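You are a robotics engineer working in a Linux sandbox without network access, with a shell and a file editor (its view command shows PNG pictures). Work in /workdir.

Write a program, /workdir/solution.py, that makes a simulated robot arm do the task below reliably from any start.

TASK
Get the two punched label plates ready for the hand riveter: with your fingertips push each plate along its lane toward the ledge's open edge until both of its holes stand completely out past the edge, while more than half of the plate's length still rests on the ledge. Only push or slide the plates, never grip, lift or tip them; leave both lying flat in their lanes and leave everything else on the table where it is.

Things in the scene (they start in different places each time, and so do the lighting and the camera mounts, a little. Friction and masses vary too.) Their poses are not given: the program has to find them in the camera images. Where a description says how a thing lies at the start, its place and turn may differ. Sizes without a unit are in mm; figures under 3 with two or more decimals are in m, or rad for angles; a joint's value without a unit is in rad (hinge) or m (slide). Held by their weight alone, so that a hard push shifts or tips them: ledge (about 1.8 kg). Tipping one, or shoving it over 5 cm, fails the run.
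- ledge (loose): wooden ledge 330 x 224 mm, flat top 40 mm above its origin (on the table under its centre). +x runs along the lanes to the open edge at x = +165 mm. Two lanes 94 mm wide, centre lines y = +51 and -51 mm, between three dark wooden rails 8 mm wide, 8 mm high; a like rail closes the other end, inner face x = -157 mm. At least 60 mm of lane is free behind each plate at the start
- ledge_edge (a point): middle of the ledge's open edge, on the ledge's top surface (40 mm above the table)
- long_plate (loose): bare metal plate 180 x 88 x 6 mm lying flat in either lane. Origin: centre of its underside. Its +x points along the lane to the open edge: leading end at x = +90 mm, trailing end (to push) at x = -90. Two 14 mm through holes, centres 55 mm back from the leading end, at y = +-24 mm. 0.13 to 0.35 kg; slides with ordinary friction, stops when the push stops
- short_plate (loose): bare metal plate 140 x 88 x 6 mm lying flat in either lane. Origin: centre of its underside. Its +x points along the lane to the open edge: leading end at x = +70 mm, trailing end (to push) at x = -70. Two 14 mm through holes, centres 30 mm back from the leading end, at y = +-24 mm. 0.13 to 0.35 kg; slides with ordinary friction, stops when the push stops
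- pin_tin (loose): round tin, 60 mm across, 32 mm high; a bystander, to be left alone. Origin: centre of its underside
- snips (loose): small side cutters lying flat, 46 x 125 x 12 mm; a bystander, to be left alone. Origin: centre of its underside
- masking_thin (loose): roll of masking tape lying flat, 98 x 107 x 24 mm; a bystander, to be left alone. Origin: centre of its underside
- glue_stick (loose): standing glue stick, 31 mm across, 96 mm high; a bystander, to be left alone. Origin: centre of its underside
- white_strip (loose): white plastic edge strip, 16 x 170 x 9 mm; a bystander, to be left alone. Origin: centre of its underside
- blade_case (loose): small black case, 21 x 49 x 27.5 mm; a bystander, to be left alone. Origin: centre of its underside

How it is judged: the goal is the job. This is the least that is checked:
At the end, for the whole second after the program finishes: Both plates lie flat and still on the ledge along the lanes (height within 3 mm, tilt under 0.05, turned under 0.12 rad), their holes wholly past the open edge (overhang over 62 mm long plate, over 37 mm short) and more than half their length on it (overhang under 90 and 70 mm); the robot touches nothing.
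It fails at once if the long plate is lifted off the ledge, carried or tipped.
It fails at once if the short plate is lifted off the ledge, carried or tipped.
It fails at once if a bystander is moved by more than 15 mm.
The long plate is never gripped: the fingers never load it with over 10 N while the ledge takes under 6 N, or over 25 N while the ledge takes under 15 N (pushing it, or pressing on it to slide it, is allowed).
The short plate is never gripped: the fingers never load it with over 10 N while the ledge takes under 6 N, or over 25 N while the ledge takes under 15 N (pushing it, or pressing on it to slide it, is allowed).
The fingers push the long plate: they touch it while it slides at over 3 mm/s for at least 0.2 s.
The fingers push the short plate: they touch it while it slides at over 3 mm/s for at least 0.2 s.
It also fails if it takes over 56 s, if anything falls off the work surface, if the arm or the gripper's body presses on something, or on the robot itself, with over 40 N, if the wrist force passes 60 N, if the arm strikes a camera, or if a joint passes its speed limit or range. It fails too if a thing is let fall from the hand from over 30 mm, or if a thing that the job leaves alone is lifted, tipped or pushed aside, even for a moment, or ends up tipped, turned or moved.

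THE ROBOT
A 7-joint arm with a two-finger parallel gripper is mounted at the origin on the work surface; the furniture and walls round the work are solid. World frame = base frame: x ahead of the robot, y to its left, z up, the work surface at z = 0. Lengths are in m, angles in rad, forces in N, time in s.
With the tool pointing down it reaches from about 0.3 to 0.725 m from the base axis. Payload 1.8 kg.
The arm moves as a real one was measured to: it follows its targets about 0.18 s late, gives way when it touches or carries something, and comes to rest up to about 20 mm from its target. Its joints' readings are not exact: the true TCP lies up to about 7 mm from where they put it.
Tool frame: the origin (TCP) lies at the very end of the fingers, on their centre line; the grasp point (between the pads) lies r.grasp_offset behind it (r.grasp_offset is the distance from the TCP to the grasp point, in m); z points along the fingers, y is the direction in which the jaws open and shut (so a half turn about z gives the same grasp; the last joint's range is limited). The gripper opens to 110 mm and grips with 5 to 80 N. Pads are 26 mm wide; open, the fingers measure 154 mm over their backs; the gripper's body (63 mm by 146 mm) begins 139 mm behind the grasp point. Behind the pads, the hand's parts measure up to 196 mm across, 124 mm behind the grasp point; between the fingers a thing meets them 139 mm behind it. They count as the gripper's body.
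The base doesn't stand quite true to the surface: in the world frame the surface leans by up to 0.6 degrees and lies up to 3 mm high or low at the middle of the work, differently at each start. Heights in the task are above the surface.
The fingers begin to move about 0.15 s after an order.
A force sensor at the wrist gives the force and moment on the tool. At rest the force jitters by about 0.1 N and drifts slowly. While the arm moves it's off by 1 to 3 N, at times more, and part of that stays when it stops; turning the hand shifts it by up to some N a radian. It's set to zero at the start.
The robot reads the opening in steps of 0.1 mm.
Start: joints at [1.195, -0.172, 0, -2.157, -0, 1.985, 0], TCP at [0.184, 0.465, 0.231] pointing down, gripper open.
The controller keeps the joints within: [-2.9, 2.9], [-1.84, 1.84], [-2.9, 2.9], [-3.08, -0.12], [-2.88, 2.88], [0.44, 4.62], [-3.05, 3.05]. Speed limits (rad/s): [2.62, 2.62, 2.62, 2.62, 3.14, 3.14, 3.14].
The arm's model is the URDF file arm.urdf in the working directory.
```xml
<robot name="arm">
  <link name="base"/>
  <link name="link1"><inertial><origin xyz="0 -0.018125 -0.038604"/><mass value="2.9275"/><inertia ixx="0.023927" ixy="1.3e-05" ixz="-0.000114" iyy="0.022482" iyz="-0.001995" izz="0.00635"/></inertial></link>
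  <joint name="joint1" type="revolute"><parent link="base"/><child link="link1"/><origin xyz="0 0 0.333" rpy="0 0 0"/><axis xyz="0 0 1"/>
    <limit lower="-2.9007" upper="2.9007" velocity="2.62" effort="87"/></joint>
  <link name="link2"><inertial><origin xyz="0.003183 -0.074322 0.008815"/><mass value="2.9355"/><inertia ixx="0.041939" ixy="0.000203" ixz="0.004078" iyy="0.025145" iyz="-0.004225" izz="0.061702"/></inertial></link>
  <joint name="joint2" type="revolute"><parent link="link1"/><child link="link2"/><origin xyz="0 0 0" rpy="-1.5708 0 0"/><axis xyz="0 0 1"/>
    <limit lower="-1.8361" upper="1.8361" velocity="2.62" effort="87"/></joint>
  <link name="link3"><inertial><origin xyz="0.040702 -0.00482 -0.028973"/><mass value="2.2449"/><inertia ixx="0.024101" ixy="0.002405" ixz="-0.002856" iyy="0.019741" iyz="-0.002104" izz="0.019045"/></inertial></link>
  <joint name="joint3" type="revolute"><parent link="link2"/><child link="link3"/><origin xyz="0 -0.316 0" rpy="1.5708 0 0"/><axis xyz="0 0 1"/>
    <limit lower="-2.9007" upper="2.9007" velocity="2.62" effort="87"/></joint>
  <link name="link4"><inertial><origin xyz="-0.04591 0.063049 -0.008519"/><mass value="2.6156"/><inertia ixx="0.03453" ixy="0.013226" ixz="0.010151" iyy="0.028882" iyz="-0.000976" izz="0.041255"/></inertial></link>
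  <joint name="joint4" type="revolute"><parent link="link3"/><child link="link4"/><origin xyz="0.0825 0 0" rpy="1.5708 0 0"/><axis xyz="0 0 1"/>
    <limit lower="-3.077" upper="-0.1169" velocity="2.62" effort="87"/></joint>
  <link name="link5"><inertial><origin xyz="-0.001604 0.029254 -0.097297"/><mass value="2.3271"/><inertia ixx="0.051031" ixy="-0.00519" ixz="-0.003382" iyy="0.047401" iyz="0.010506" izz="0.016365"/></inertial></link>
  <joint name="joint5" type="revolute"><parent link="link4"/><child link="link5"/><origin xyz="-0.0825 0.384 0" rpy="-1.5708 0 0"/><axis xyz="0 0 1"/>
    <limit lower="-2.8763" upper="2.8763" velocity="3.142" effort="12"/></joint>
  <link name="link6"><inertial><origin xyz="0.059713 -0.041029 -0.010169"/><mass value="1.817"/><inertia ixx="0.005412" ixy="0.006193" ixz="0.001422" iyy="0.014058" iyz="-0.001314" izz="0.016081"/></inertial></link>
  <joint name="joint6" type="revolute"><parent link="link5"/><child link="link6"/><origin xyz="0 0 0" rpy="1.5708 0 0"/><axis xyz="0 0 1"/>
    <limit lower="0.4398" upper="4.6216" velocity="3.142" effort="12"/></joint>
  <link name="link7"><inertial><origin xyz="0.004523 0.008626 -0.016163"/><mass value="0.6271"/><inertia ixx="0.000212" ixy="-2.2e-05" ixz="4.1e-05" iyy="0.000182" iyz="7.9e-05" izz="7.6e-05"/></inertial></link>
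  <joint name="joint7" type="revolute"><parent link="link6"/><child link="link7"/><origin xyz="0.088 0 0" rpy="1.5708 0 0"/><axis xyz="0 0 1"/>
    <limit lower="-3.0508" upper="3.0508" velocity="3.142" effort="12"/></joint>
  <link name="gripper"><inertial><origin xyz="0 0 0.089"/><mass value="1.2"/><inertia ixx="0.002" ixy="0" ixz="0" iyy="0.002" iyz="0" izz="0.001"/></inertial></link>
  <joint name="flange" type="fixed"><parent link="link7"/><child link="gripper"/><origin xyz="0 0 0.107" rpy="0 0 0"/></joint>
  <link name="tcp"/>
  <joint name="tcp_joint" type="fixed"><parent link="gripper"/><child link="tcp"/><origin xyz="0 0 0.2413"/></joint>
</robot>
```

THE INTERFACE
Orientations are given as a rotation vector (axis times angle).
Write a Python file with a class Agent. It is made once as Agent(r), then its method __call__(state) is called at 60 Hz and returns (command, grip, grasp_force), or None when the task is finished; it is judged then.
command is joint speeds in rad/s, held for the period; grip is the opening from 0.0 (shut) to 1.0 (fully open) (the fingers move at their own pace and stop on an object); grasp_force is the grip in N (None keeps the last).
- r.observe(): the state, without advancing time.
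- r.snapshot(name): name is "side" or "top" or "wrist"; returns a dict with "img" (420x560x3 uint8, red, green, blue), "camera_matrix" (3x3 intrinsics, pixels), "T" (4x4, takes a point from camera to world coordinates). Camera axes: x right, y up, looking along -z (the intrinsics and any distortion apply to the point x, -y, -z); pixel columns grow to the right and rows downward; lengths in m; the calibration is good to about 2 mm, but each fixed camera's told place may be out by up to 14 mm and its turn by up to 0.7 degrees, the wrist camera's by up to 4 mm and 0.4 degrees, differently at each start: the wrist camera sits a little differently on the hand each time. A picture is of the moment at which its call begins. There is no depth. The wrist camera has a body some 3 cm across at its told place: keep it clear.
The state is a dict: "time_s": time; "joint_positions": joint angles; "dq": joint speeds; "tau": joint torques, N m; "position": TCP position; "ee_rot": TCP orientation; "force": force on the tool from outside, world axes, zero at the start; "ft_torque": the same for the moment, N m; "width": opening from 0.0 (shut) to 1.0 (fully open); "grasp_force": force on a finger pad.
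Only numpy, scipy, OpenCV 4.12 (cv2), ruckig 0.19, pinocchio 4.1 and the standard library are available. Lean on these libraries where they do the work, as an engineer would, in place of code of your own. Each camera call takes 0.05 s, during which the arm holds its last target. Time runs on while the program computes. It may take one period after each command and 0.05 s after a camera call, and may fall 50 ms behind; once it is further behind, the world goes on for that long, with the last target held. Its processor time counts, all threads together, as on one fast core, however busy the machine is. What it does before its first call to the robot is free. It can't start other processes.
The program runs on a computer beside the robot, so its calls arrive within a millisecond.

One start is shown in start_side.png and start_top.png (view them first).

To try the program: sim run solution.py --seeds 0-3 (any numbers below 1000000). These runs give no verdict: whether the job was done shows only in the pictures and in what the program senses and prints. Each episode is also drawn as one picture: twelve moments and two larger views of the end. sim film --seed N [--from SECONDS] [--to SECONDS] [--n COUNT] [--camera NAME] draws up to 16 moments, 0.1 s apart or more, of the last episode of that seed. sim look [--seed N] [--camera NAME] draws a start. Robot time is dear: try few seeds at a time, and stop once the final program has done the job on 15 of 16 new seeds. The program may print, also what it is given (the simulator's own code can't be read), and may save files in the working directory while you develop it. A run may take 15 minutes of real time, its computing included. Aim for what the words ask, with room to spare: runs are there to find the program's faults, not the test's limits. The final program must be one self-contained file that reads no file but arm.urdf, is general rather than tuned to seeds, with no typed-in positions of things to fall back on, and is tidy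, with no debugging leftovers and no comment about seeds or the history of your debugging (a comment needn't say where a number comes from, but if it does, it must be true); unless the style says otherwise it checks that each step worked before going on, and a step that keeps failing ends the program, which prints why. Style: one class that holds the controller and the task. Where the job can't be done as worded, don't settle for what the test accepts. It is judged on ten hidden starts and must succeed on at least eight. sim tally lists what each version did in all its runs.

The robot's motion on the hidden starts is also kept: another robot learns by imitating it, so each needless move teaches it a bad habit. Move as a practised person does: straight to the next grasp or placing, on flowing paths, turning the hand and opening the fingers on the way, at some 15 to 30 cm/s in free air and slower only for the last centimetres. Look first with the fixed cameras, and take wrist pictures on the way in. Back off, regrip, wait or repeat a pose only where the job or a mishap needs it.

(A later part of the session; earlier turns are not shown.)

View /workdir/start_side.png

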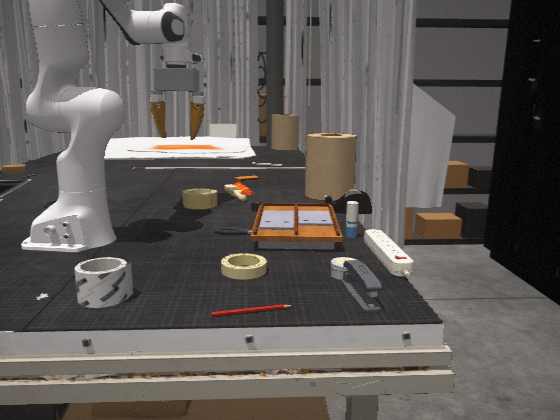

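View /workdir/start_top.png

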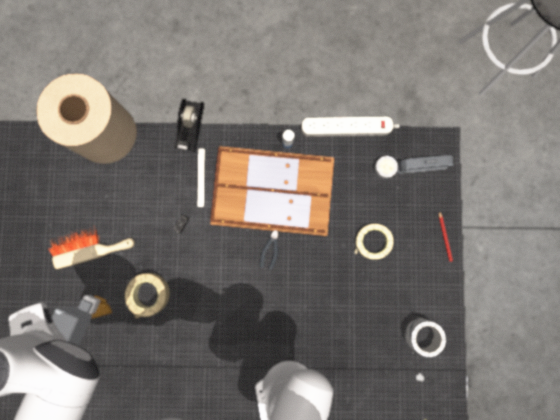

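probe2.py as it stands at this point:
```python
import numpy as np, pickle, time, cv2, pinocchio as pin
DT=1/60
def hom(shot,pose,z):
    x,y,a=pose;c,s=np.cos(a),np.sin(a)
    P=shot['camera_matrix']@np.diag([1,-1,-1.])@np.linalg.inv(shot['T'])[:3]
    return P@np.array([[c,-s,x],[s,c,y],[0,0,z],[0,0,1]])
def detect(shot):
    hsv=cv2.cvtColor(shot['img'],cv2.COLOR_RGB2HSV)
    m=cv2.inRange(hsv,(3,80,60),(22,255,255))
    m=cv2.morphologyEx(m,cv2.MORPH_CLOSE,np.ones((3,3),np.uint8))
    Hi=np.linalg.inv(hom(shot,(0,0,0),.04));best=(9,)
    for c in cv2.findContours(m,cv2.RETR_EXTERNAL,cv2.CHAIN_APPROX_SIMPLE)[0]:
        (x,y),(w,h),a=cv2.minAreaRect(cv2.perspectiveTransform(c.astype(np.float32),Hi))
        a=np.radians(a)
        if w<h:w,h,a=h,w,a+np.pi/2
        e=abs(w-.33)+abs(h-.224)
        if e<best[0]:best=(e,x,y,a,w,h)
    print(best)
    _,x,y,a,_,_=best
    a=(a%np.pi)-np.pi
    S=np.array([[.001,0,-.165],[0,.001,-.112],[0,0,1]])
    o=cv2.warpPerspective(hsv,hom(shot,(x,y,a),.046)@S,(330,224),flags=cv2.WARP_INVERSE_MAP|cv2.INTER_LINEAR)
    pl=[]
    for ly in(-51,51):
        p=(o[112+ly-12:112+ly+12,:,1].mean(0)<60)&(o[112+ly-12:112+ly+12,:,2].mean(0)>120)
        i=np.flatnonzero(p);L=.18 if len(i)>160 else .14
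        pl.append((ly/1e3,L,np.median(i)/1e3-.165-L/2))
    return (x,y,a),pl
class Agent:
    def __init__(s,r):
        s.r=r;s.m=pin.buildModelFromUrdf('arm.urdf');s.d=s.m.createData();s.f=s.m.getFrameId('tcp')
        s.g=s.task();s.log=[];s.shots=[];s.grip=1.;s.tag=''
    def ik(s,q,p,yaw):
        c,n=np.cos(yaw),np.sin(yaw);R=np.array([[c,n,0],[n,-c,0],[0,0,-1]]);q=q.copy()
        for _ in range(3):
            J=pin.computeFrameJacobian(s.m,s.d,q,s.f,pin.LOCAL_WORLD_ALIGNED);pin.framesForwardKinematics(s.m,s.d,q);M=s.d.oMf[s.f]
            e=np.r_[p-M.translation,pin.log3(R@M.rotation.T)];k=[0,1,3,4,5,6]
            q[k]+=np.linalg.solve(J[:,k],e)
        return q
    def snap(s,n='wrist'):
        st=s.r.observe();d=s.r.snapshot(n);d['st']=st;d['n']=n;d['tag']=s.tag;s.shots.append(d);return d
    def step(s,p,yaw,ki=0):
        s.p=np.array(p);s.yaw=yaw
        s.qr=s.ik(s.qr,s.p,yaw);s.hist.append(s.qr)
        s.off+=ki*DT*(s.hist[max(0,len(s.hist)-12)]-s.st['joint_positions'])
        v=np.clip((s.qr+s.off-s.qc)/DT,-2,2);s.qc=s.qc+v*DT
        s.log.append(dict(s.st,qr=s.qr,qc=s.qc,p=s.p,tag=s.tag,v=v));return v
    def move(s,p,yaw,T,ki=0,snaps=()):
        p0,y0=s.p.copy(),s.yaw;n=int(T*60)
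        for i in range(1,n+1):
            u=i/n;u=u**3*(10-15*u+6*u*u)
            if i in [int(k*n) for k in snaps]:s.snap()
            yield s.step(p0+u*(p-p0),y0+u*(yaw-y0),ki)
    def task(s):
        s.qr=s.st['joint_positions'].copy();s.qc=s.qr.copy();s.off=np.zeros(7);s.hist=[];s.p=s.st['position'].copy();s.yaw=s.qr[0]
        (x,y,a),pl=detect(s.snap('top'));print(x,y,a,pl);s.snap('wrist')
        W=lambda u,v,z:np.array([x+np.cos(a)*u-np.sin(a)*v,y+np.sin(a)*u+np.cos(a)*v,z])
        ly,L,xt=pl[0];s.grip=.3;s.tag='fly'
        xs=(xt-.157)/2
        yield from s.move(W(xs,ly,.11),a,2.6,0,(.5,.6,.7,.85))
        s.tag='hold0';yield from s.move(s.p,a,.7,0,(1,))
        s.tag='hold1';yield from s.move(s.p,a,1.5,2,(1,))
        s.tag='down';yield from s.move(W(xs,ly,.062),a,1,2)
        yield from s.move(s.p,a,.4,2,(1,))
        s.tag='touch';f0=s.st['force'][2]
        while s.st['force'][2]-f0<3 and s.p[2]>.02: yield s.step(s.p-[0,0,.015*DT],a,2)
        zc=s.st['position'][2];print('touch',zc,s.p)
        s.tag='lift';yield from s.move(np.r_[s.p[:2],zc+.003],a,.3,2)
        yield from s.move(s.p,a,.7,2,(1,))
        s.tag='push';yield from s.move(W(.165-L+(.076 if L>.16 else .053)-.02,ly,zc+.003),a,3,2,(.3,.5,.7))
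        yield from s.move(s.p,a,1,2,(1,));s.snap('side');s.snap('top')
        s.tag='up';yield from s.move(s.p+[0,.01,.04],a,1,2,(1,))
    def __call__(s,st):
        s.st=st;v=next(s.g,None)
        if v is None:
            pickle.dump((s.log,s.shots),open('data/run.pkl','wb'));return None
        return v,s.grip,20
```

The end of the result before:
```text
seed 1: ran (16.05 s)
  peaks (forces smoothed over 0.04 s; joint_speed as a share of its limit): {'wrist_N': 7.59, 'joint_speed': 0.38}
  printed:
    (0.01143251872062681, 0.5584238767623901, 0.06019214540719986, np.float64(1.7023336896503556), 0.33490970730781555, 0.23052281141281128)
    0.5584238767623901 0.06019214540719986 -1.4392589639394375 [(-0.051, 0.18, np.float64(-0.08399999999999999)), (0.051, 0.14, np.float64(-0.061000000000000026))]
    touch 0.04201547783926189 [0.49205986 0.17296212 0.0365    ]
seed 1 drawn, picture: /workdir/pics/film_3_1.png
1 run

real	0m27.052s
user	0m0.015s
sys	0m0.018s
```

```bash
cd /workdir; cp data/run.pkl data/run_a1.pkl; cat > plot.py <<'E'
import numpy as np,cv2
def plot(panels,t,fn,W=1600,H=200):
    out=[]
    for name,ys in panels:
        im=np.full((H,W,3),255,np.uint8);A=np.array(ys);lo,hi=np.nanmin(A),np.nanmax(A)+1e-9
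        for k in np.arange(np.ceil(t[0]),t[-1]):
            x=int((k-t[0])/(t[-1]-t[0])*W);cv2.line(im,(x,0),(x,H),(220,220,220));cv2.putText(im,'%d'%k,(x+2,H-4),0,.4,(0,0,0))
        if lo<0<hi:y=int(H-10-(0-lo)/(hi-lo)*(H-20));cv2.line(im,(0,y),(W,y),(200,200,200))
        for y,c in zip(ys,[(0,0,255),(0,150,0),(255,0,0),(0,150,200),(200,0,200),(150,150,0),(0,0,0)]):
            cv2.polylines(im,[np.c_[(t-t[0])/(t[-1]-t[0])*W,H-10-(y-lo)/(hi-lo)*(H-20)].astype(np.int32)],0,c,1,cv2.LINE_AA)
        cv2.putText(im,f'{name} [{lo:.2f},{hi:.2f}]',(5,15),0,.5,(0,0,0));cv2.line(im,(0,H-1),(W,H-1),(0,0,0));out.append(im)
    cv2.imwrite(fn,np.vstack(out))
E
python -c "
import pickle,numpy as np,cv2
from plot import plot
log,sh=pickle.load(open('data/run.pkl','rb'))
G=lambda k:np.array([l[k] for l in log]);t=G('time_s')
e=(G('position')-G('p'))*1e3
plot([('err',np.clip(e,-25,25).T),('z',[np.clip(G('position')[:,2]*1e3,0,55),np.clip(G('p')[:,2]*1e3,0,55)]),('F',G('force').T),('qc-q mrad',np.clip((G('qc')-G('joint_positions')).T*1e3,-40,40)),('off',(G('qc')-G('qr')).T*1e3),('dq',np.clip(G('dq').T,-.2,.2))],t,'p.png')
I=[s['img'][...,::-1] for s in sh[1:]];print([(s['tag'],s['st']['time_s']) for s in sh])
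while len(I)%4:I.append(I[0]*0)
cv2.imwrite('m.png',np.vstack([np.hstack(I[i:i+4]) for i in range(0,len(I),4)]))
"
```

View /workdir/m.png

View /workdir/p.png

View /workdir/pics/film_3_1.png

```text
[('', 0.0), ('', 0.05), ('fly', 1.3833), ('fly', 1.6833), ('fly', 2.0), ('fly', 2.4333), ('hold0', 3.5833), ('hold1', 5.1333), ('down', 6.5833), ('lift', 9.3333), ('push', 10.2833), ('push', 10.9333), ('push', 11.5667), ('push', 13.5333), ('push', 13.6), ('push', 13.65), ('up', 14.6833)]
```

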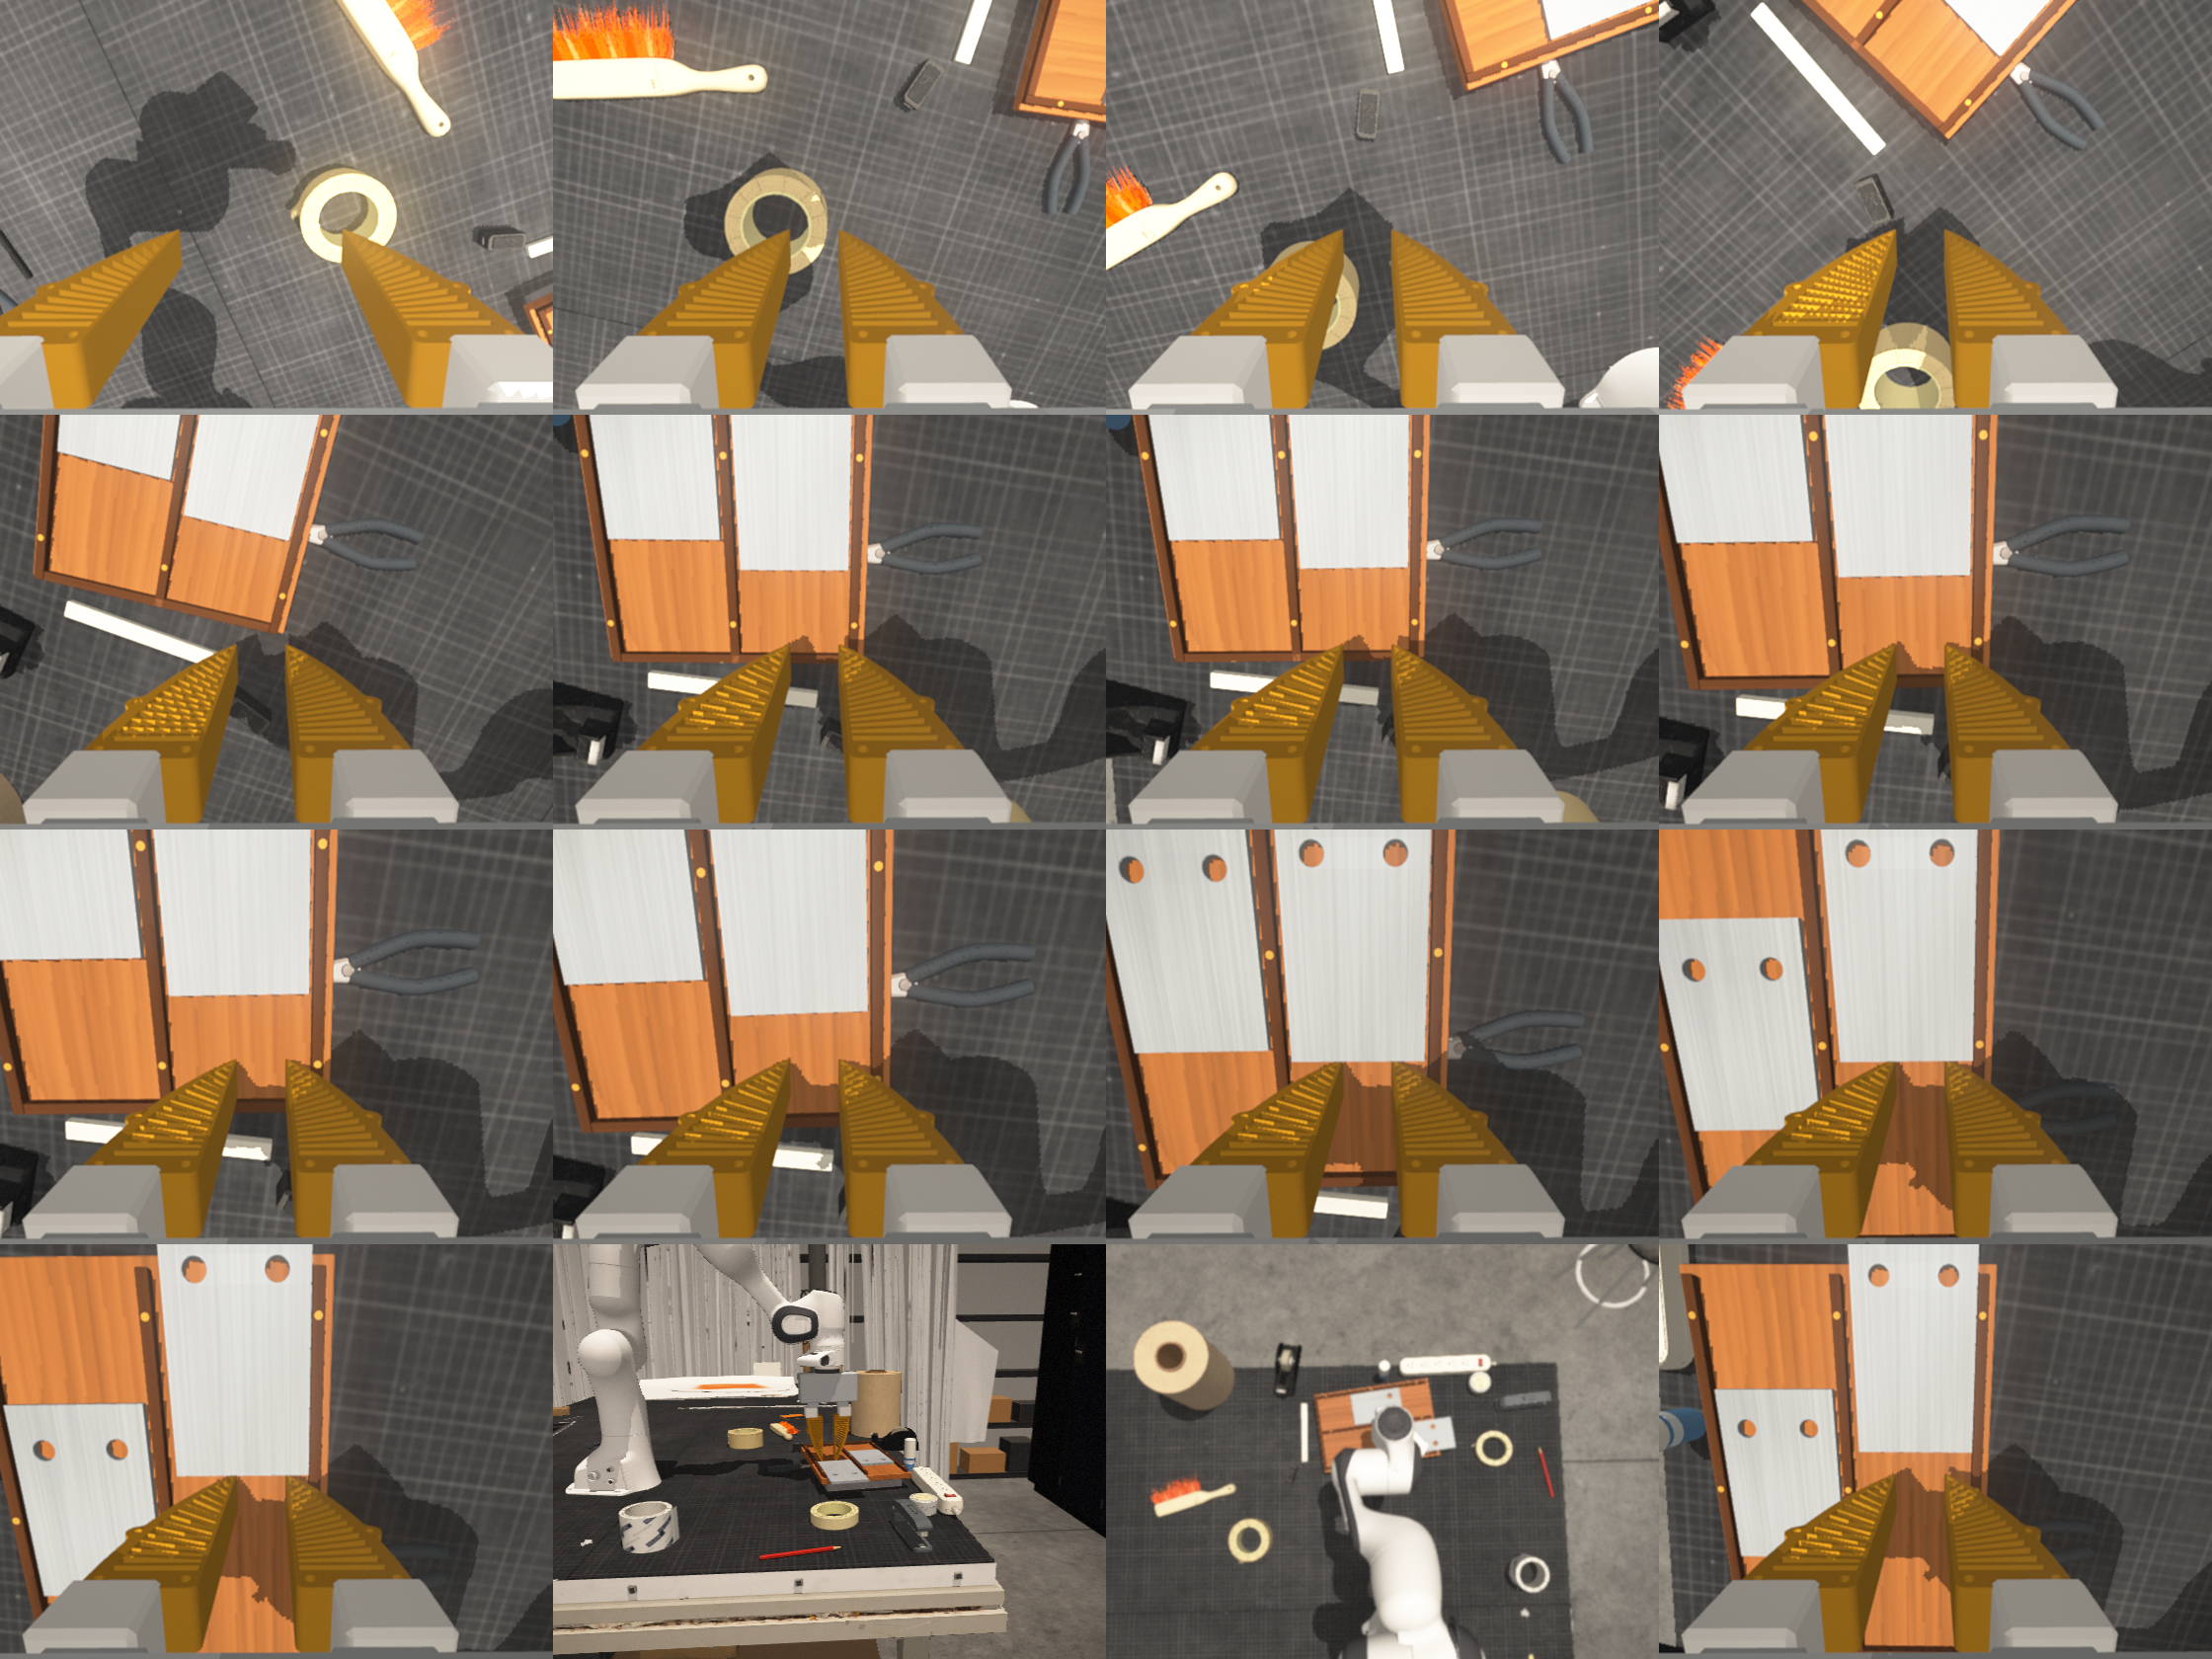

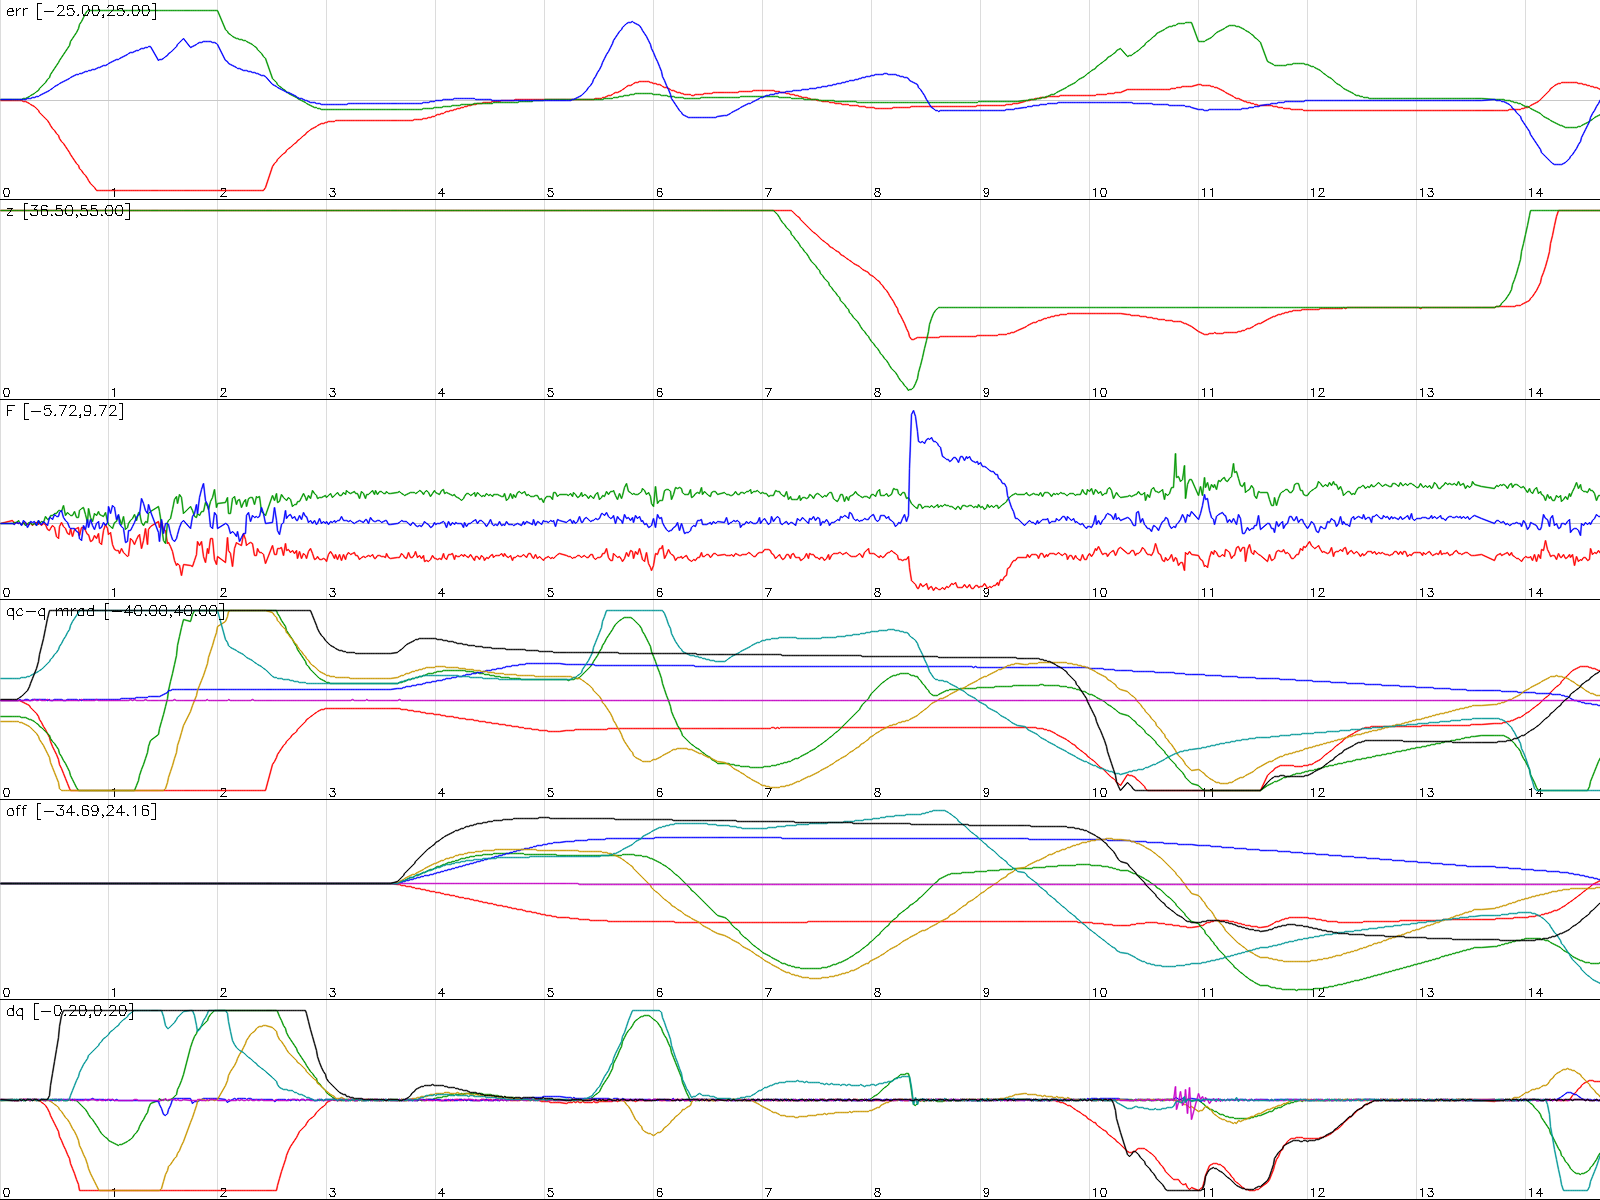

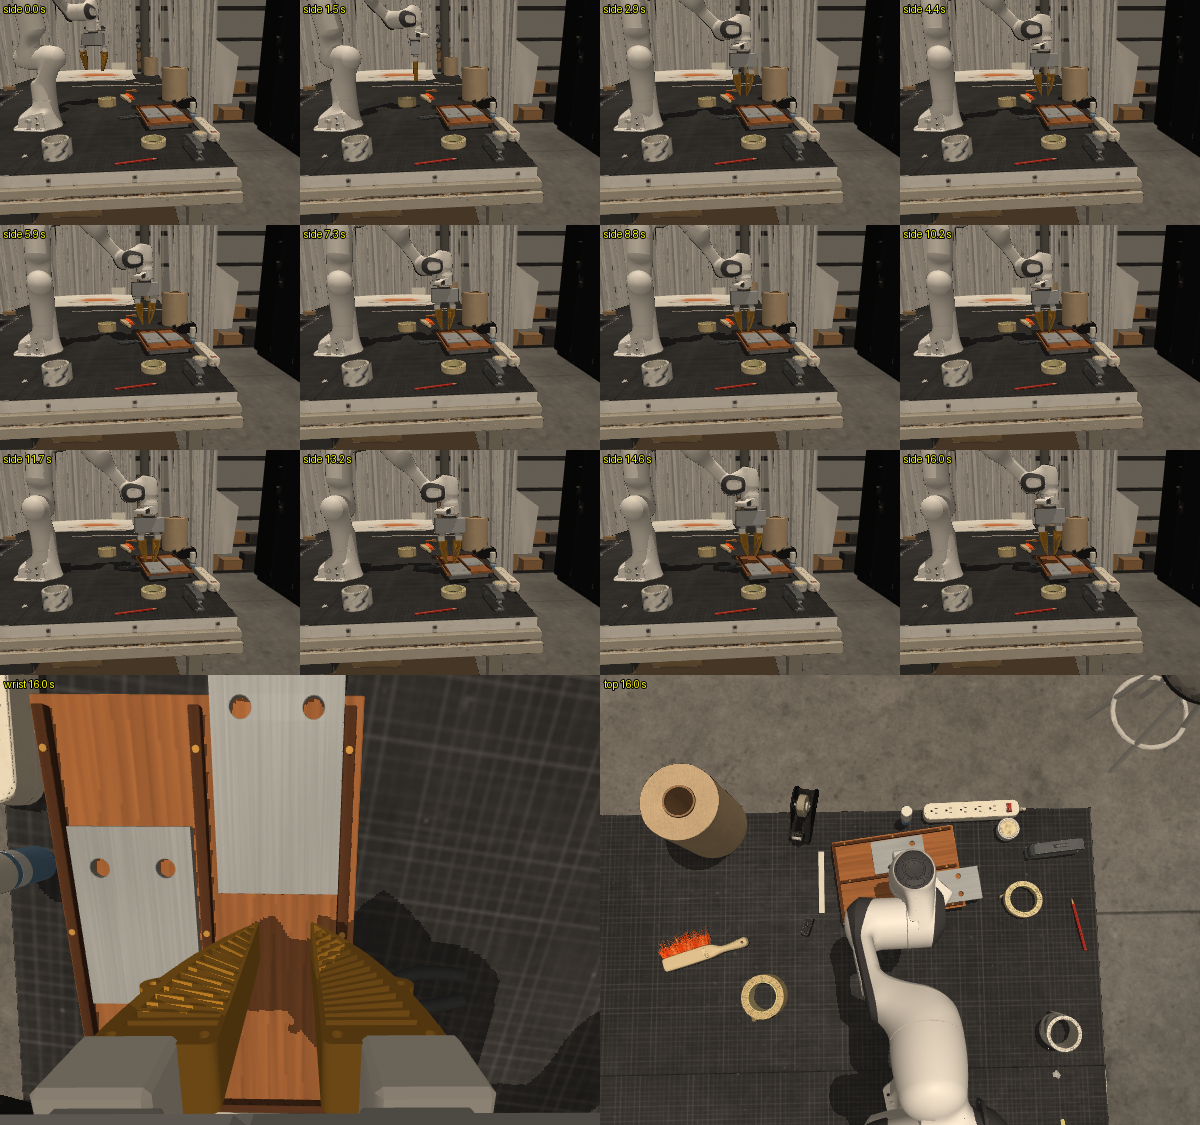

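```bash
cd /workdir; cat > ident.py <<'E'
import pickle,numpy as np,sys
from scipy.signal import savgol_filter
np.set_printoptions(precision=4,suppress=True,linewidth=150)
log,sh=pickle.load(open(sys.argv[1],'rb'))[:2]
G=lambda k:np.array([l[k] for l in log]);t=G('time_s')
print(np.unique(np.round(np.diff(t)*60,1),return_counts=True))
tt=np.arange(0.2,t[-1],1/60)
tk=np.c_[t,t+1/60-1e-6].ravel()
qc=G('qc');qk=np.stack([qc-G('v')/60,qc],1).reshape(-1,7)
F=np.interp(tt,t,G('force')[:,2])
for j in (0,1,3,5,6):
    q=np.interp(tt,t,G('joint_positions')[:,j]);dq=np.interp(tt,t,G('dq')[:,j]);dd=savgol_filter(dq,7,2,deriv=1)*60
    res=[]
    for d in np.arange(0,.16,1/120):
        e=np.interp(tt-d,tk,qk[:,j])-q;m=(abs(dq)>.01)&(F<3)
        A=np.c_[dq,np.sign(dq),dd,np.ones_like(dq)][m]
        c=np.linalg.lstsq(A,e[m],rcond=None)[0];res.append((np.std(A@c-e[m]),d,c))
    print(j,min(res,key=lambda r:r[0]),res[0])
print(np.std(np.diff(G('joint_positions')[190:205],axis=0),0))
E
python ident.py data/run_a1.pkl
python -c "
import pickle,cv2,numpy as np
log,sh=pickle.load(open('data/run_a1.pkl','rb'))
I=[cv2.resize(sh[i]['img'][170:300,180:350,::-1],None,fx=5,fy=5,interpolation=cv2.INTER_CUBIC) for i in (2,9,11,13)]
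cv2.imwrite('m.png',np.vstack([np.hstack(I[:2]),np.hstack(I[2:])]))
from scipy.spatial.transform import Rotation as R
for s in sh[1:14]:
  T=np.eye(4);T[:3,:3]=R.from_rotvec(s['st']['ee_rot']).as_matrix();T[:3,3]=s['st']['position']
  print((np.linalg.inv(T)@s['T'])[:3,3],s['st']['width'])
"
```

View /workdir/m.png

```text
(array([1., 4., 7.]), array([819,  12,   2]))
0 (np.float64(0.004321952990721714), np.float64(0.041666666666666664), array([ 0.1089,  0.01  ,  0.0093, -0.0028])) (np.float64(0.005329734657575771), np.float64(0.0), array([ 0.1471,  0.0102,  0.0134, -0.0032]))
1 (np.float64(0.007211705990230748), np.float64(0.125), array([ 0.0828,  0.0172,  0.0015, -0.0136])) (np.float64(0.008110302147177804), np.float64(0.0), array([ 0.1795,  0.0184,  0.0214, -0.0126]))
3 (np.float64(0.00657829368117597), np.float64(0.058333333333333334), array([ 0.1747,  0.0139,  0.0195, -0.0068])) (np.float64(0.006757118314848151), np.float64(0.0), array([ 0.219 ,  0.0144,  0.0302, -0.0069]))
5 (np.float64(0.005673760154181794), np.float64(0.15833333333333333), array([ 0.0367,  0.0221,  0.0031, -0.0076])) (np.float64(0.006335705528441411), np.float64(0.0), array([ 0.1716,  0.0229,  0.0175, -0.0064]))
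6 (np.float64(0.0037074265879494307), np.float64(0.06666666666666667), array([ 0.1224,  0.0172, -0.0008,  0.0036])) (np.float64(0.00985914297023886), np.float64(0.0), array([0.1849, 0.0183, 0.0064, 0.0043]))
[0. 0. 0. 0. 0. 0. 0.]
[ 0.08043139  0.00698461 -0.22104225] 1.000289592760181
[ 0.08043104  0.00698919 -0.22104026] 0.3003076923076923
[ 0.08042288  0.00698765 -0.22103007] 0.3003076923076923
[ 0.0804342   0.00698878 -0.22104252] 0.3003076923076923
[ 0.08043462  0.00699334 -0.22103079] 0.3003076923076923
[ 0.08042219  0.00698531 -0.22103655] 0.3003076923076923
[ 0.08042356  0.0069859  -0.22104175] 0.3003076923076923
[ 0.0804361   0.00699034 -0.22104076] 0.3003076923076923
[ 0.08042811  0.00698646 -0.22104333] 0.3003076923076923
[ 0.08042553  0.00698729 -0.22103461] 0.3003076923076923
[ 0.08042677  0.0069875  -0.22103529] 0.3003076923076923
[ 0.08043431  0.00699135 -0.22103469] 0.3003076923076923
[ 0.08042445  0.00699176 -0.22103522] 0.3003076923076923
```

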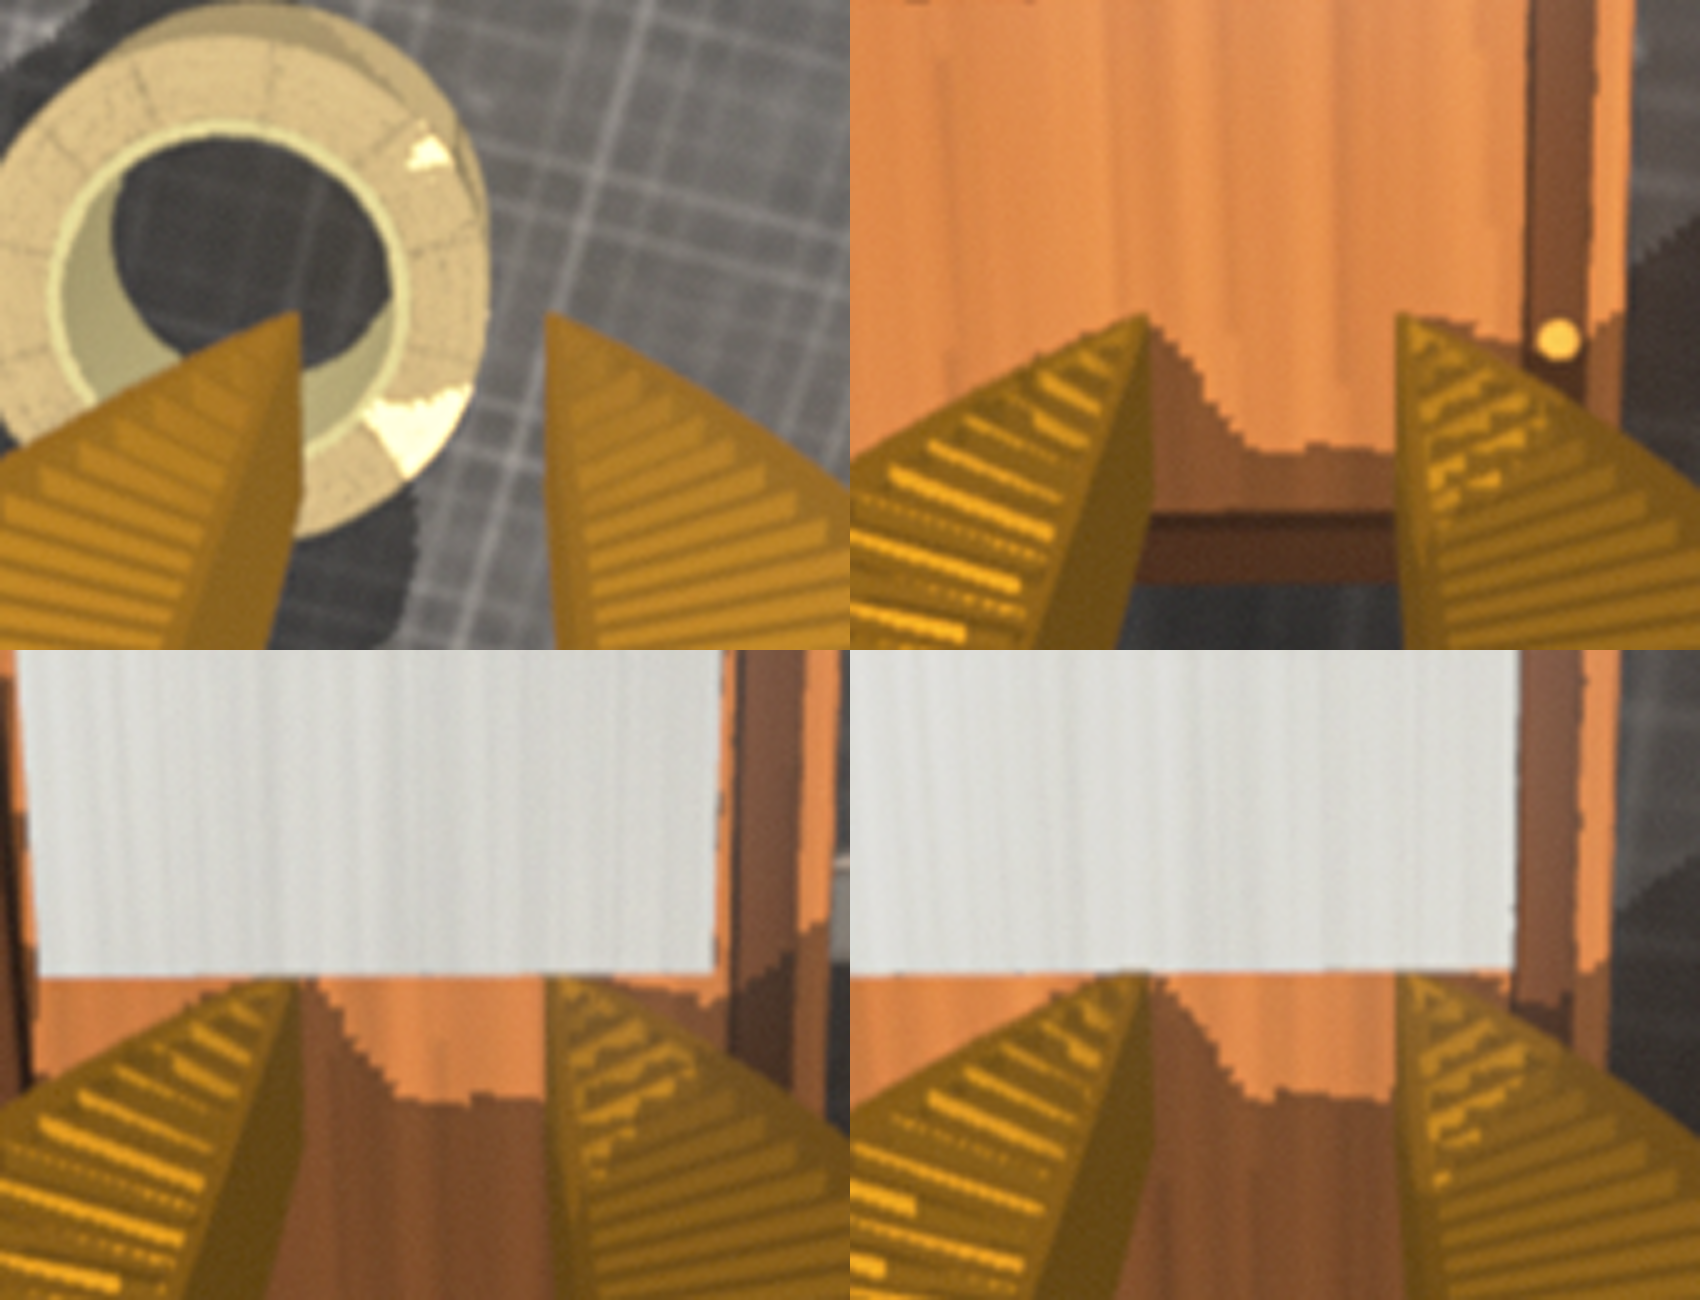

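```bash
cd /workdir; cat > ident2.py <<'E'
import pickle,numpy as np,sys,pinocchio as pin
from scipy.signal import savgol_filter
from plot import plot
np.set_printoptions(precision=3,suppress=True,linewidth=170)
m=pin.buildModelFromUrdf('arm.urdf');D=m.createData();f=m.getFrameId('gripper')
log,sh=pickle.load(open(sys.argv[1],'rb'))[:2]
G=lambda k:np.array([l[k] for l in log]);t=G('time_s')
tt=np.arange(0.2,t[-1],1/60);I=lambda A,t=t,d=0:np.stack([np.interp(tt-d,t,a) for a in A.T],1)
tk=np.c_[t,t+1/60-1e-6].ravel();qc=G('qc');qk=np.stack([qc-G('v')/60,qc],1).reshape(-1,7)
q,dq,tau=I(G('joint_positions')),I(G('dq')),I(G('tau'));dd=savgol_filter(dq,7,2,deriv=1,axis=0)*60
g=np.array([pin.rnea(m,D,a,0*a,0*a).copy() for a in q]);idn=np.array([pin.rnea(m,D,a,b,c).copy() for a,b,c in zip(q,dq,dd)])
e=I(qk,tk,.04)-q
plot([(f'j{j+1} tau-g, tau-id, e*100, dq*5',[np.clip(x,-4,4) for x in(tau[:,j]-g[:,j],tau[:,j]-idn[:,j],e[:,j]*100,dq[:,j]*5)]) for j in (0,1,2,3,5,6)],tt,'p.png')
E
python ident2.py data/run_a1.pkl
```

View /workdir/p.png

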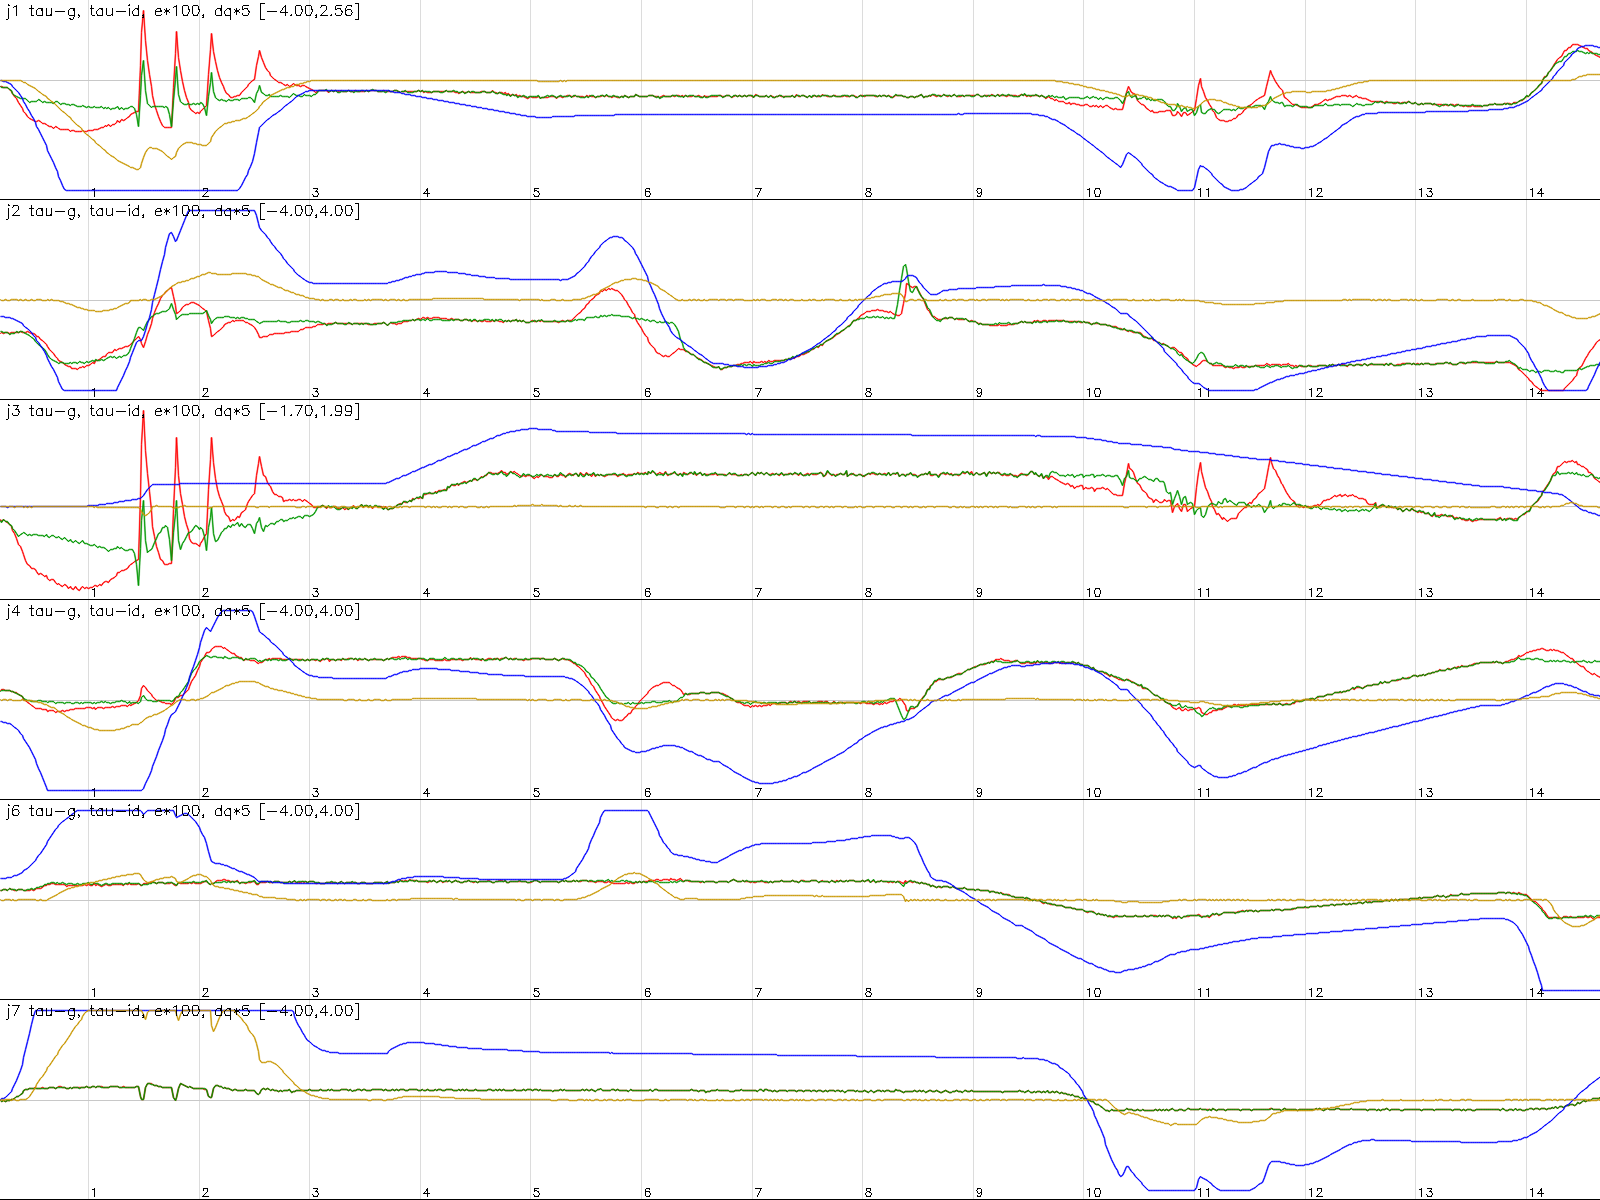

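```bash
cd /workdir; cat >> ident2.py <<'E'
from scipy.optimize import least_squares
def jac(a): return pin.computeFrameJacobian(m,D,a,f,pin.LOCAL_WORLD_ALIGNED).copy()
J=np.array([jac(a) for a in q]);Jp=np.einsum('nij,nik->njk',J[:,:3],J[:,:3]);Jr=np.einsum('nij,nik->njk',J[:,3:],J[:,3:])
ok=np.array([np.min(abs(t-x))<.004 for x in tt])
q0=np.array([1.195,-.172,0,-2.157,0,1.985,0])-G('joint_positions')[0]
for d in (0,.008,.017,.033,.05):
 for lp in (0,.02,.04,.06,.08):
  fine=np.arange(0,t[-1]+.1,1/600);qf=np.stack([np.interp(fine-d,tk,a) for a in qk.T],1)
  if lp:
    from scipy.signal import lfilter
    al=1/600/lp;qf=lfilter([al],[1,al-1],qf-qf[0],axis=0)+qf[0]
  e=I(qf,fine)+q0-q
  cols=[np.eye(7)[j]*e for j in range(7)]+[np.einsum('njk,nk->nj',A,e) for A in(Jp,Jr)]+[-np.eye(7)[j]*dq for j in range(7)]+[-np.einsum('njk,nk->nj',A,dq) for A in(Jp,Jr)]+[np.eye(7)[j]+0*e for j in range(7)]
  A=np.stack([c[ok].ravel() for c in cols],1);y=(tau-g)[ok].ravel();c=np.linalg.lstsq(A,y,rcond=None)[0]
  r=np.std(A@c-y)
  if r<.15:print(d,lp,round(r,3),np.round(c,1))
  else: print(d,lp,round(r,3))
E
python ident2.py data/run_a1.pkl
```

```text
0 0 0.207
0 0.02 0.165
0 0.04 0.127 [ 36.7  31.3  46.9  26.9 290.6  25.6  11.1 339.6  11.8   5.2   6.6  15.    5.5  -1.5   2.8   1.4  38.1   1.8  -0.1   0.   -0.    0.2   0.    0.1  -0. ]
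0 0.06 0.107 [ 41.9  30.2  47.4  25.8  26.5  25.    9.9 379.2  14.1   5.    6.3  18.4   5.   -1.6   2.2   1.1  36.5   1.8  -0.    0.2  -0.    0.1  -0.    0.   -0.1]
0 0.08 0.101 [  44.9   29.6   47.8   24.9 -150.7   24.7    9.1  405.9   15.5    4.4    6.1   20.7    4.5   -1.5    1.6    0.8   32.     1.7   -0.     0.3   -0.     0.    -0.     0.
   -0.1]
0.008 0 0.19
0.008 0.02 0.144 [ 32.5  32.2  46.9  27.7 481.4  25.9  12.  311.9  10.2   5.1   6.8  11.7   5.8  -1.4   3.1   1.6  37.6   1.7  -0.2  -0.   -0.    0.3   0.1   0.1  -0. ]
0.008 0.04 0.107 [ 39.9  30.5  47.5  26.2 121.2  25.   10.2 362.9  13.5   5.3   6.5  15.2   5.3  -1.7   2.5   1.2  38.5   2.   -0.1   0.1  -0.    0.2   0.    0.   -0.1]
0.008 0.06 0.095 [  44.7   29.4   48.    25.  -124.7   24.6    9.   400.7   15.5    4.9    6.3   19.3    4.8   -1.7    1.9    0.9   36.     1.9   -0.     0.3   -0.     0.    -0.     0.
   -0.1]
0.008 0.08 0.097 [  47.    29.    48.4   24.2 -276.1   24.3    8.3  423.9   16.7    4.2    6.    21.8    4.3   -1.5    1.3    0.7   30.6    1.7    0.     0.3   -0.    -0.    -0.1   -0.
   -0.1]
0.017 0 0.17
0.017 0.02 0.115 [ 36.2  31.3  47.6  27.  279.9  25.3  11.  338.6  12.3   5.2   6.7  10.9   5.6  -1.6   2.8   1.4  38.7   2.   -0.1   0.1  -0.    0.2   0.    0.1  -0. ]
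0.017 0.04 0.087 [ 43.4  29.6  48.3  25.2 -68.3  24.4   9.2 389.5  15.3   5.3   6.4  16.2   5.   -1.8   2.2   1.   38.8   2.1  -0.    0.2  -0.    0.1  -0.    0.   -0.1]
0.017 0.06 0.09 [  47.4   28.6   48.7   24.1 -277.8   24.1    8.1  423.1   16.8    4.7    6.2   21.1    4.6   -1.7    1.6    0.8   35.     1.9    0.     0.3   -0.    -0.    -0.1   -0.
   -0.1]
0.017 0.08 0.102 [  48.8   28.4   49.1   23.5 -394.1   24.     7.7  441.4   17.7    3.9    5.9   23.7    4.1   -1.5    1.1    0.6   28.5    1.6    0.     0.4   -0.    -0.1   -0.1   -0.
   -0.1]
0.033 0 0.117 [ 34.5  31.7  47.7  27.3 337.4  25.4  11.3 330.8  11.9   5.1   6.8   8.4   5.7  -1.6   2.9   1.4  38.2   1.9  -0.1   0.   -0.    0.2   0.1   0.1  -0. ]
0.033 0.02 0.066 [ 42.8  29.5  49.2  25.2 -83.3  24.    8.9 388.8  15.9   5.3   6.5  12.3   5.1  -2.    2.2   1.   40.    2.2  -0.    0.2  -0.    0.1  -0.    0.   -0.1]
0.033 0.04 0.084 [  47.9   28.1   49.7   23.7 -336.5   23.7    7.6  430.2   17.6    4.9    6.3   21.1    4.6   -2.     1.6    0.7   37.4    2.     0.     0.4   -0.    -0.1   -0.1   -0.
   -0.1]
0.033 0.06 0.112 [  49.7   27.7   50.    22.9 -455.8   23.7    7.1  452.    18.2    4.1    6.1   26.5    4.2   -1.7    1.1    0.6   31.2    1.7    0.     0.4   -0.    -0.1   -0.1   -0.
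   -0.1]
0.033 0.08 0.13 [  49.7   27.9   50.3   22.6 -514.    23.7    7.   460.9   18.5    3.1    5.8   28.5    3.7   -1.4    0.6    0.5   23.2    1.3    0.     0.5   -0.    -0.1   -0.1   -0.1
   -0.1]
0.05 0 0.052 [ 41.5  29.6  49.9  25.4 -64.5  23.9   8.9 385.9  16.1   5.2   6.6   8.4   5.2  -2.    2.2   1.   40.    2.3  -0.    0.2  -0.    0.1  -0.    0.   -0.1]
0.05 0.02 0.091 [  46.1   28.2   50.6   23.8 -314.5   23.6    7.6  427.3   17.7    4.9    6.4   20.1    4.7   -2.1    1.7    0.7   38.3    2.1    0.     0.4   -0.    -0.    -0.1   -0.
   -0.1]
0.05 0.04 0.136 [  47.7   27.8   50.6   23.  -419.3   24.     7.3  449.9   17.6    4.1    6.3   30.3    4.3   -1.8    1.2    0.6   32.5    1.7    0.     0.4   -0.    -0.1   -0.1   -0.
   -0.1]
0.05 0.06 0.161
0.05 0.08 0.173
```

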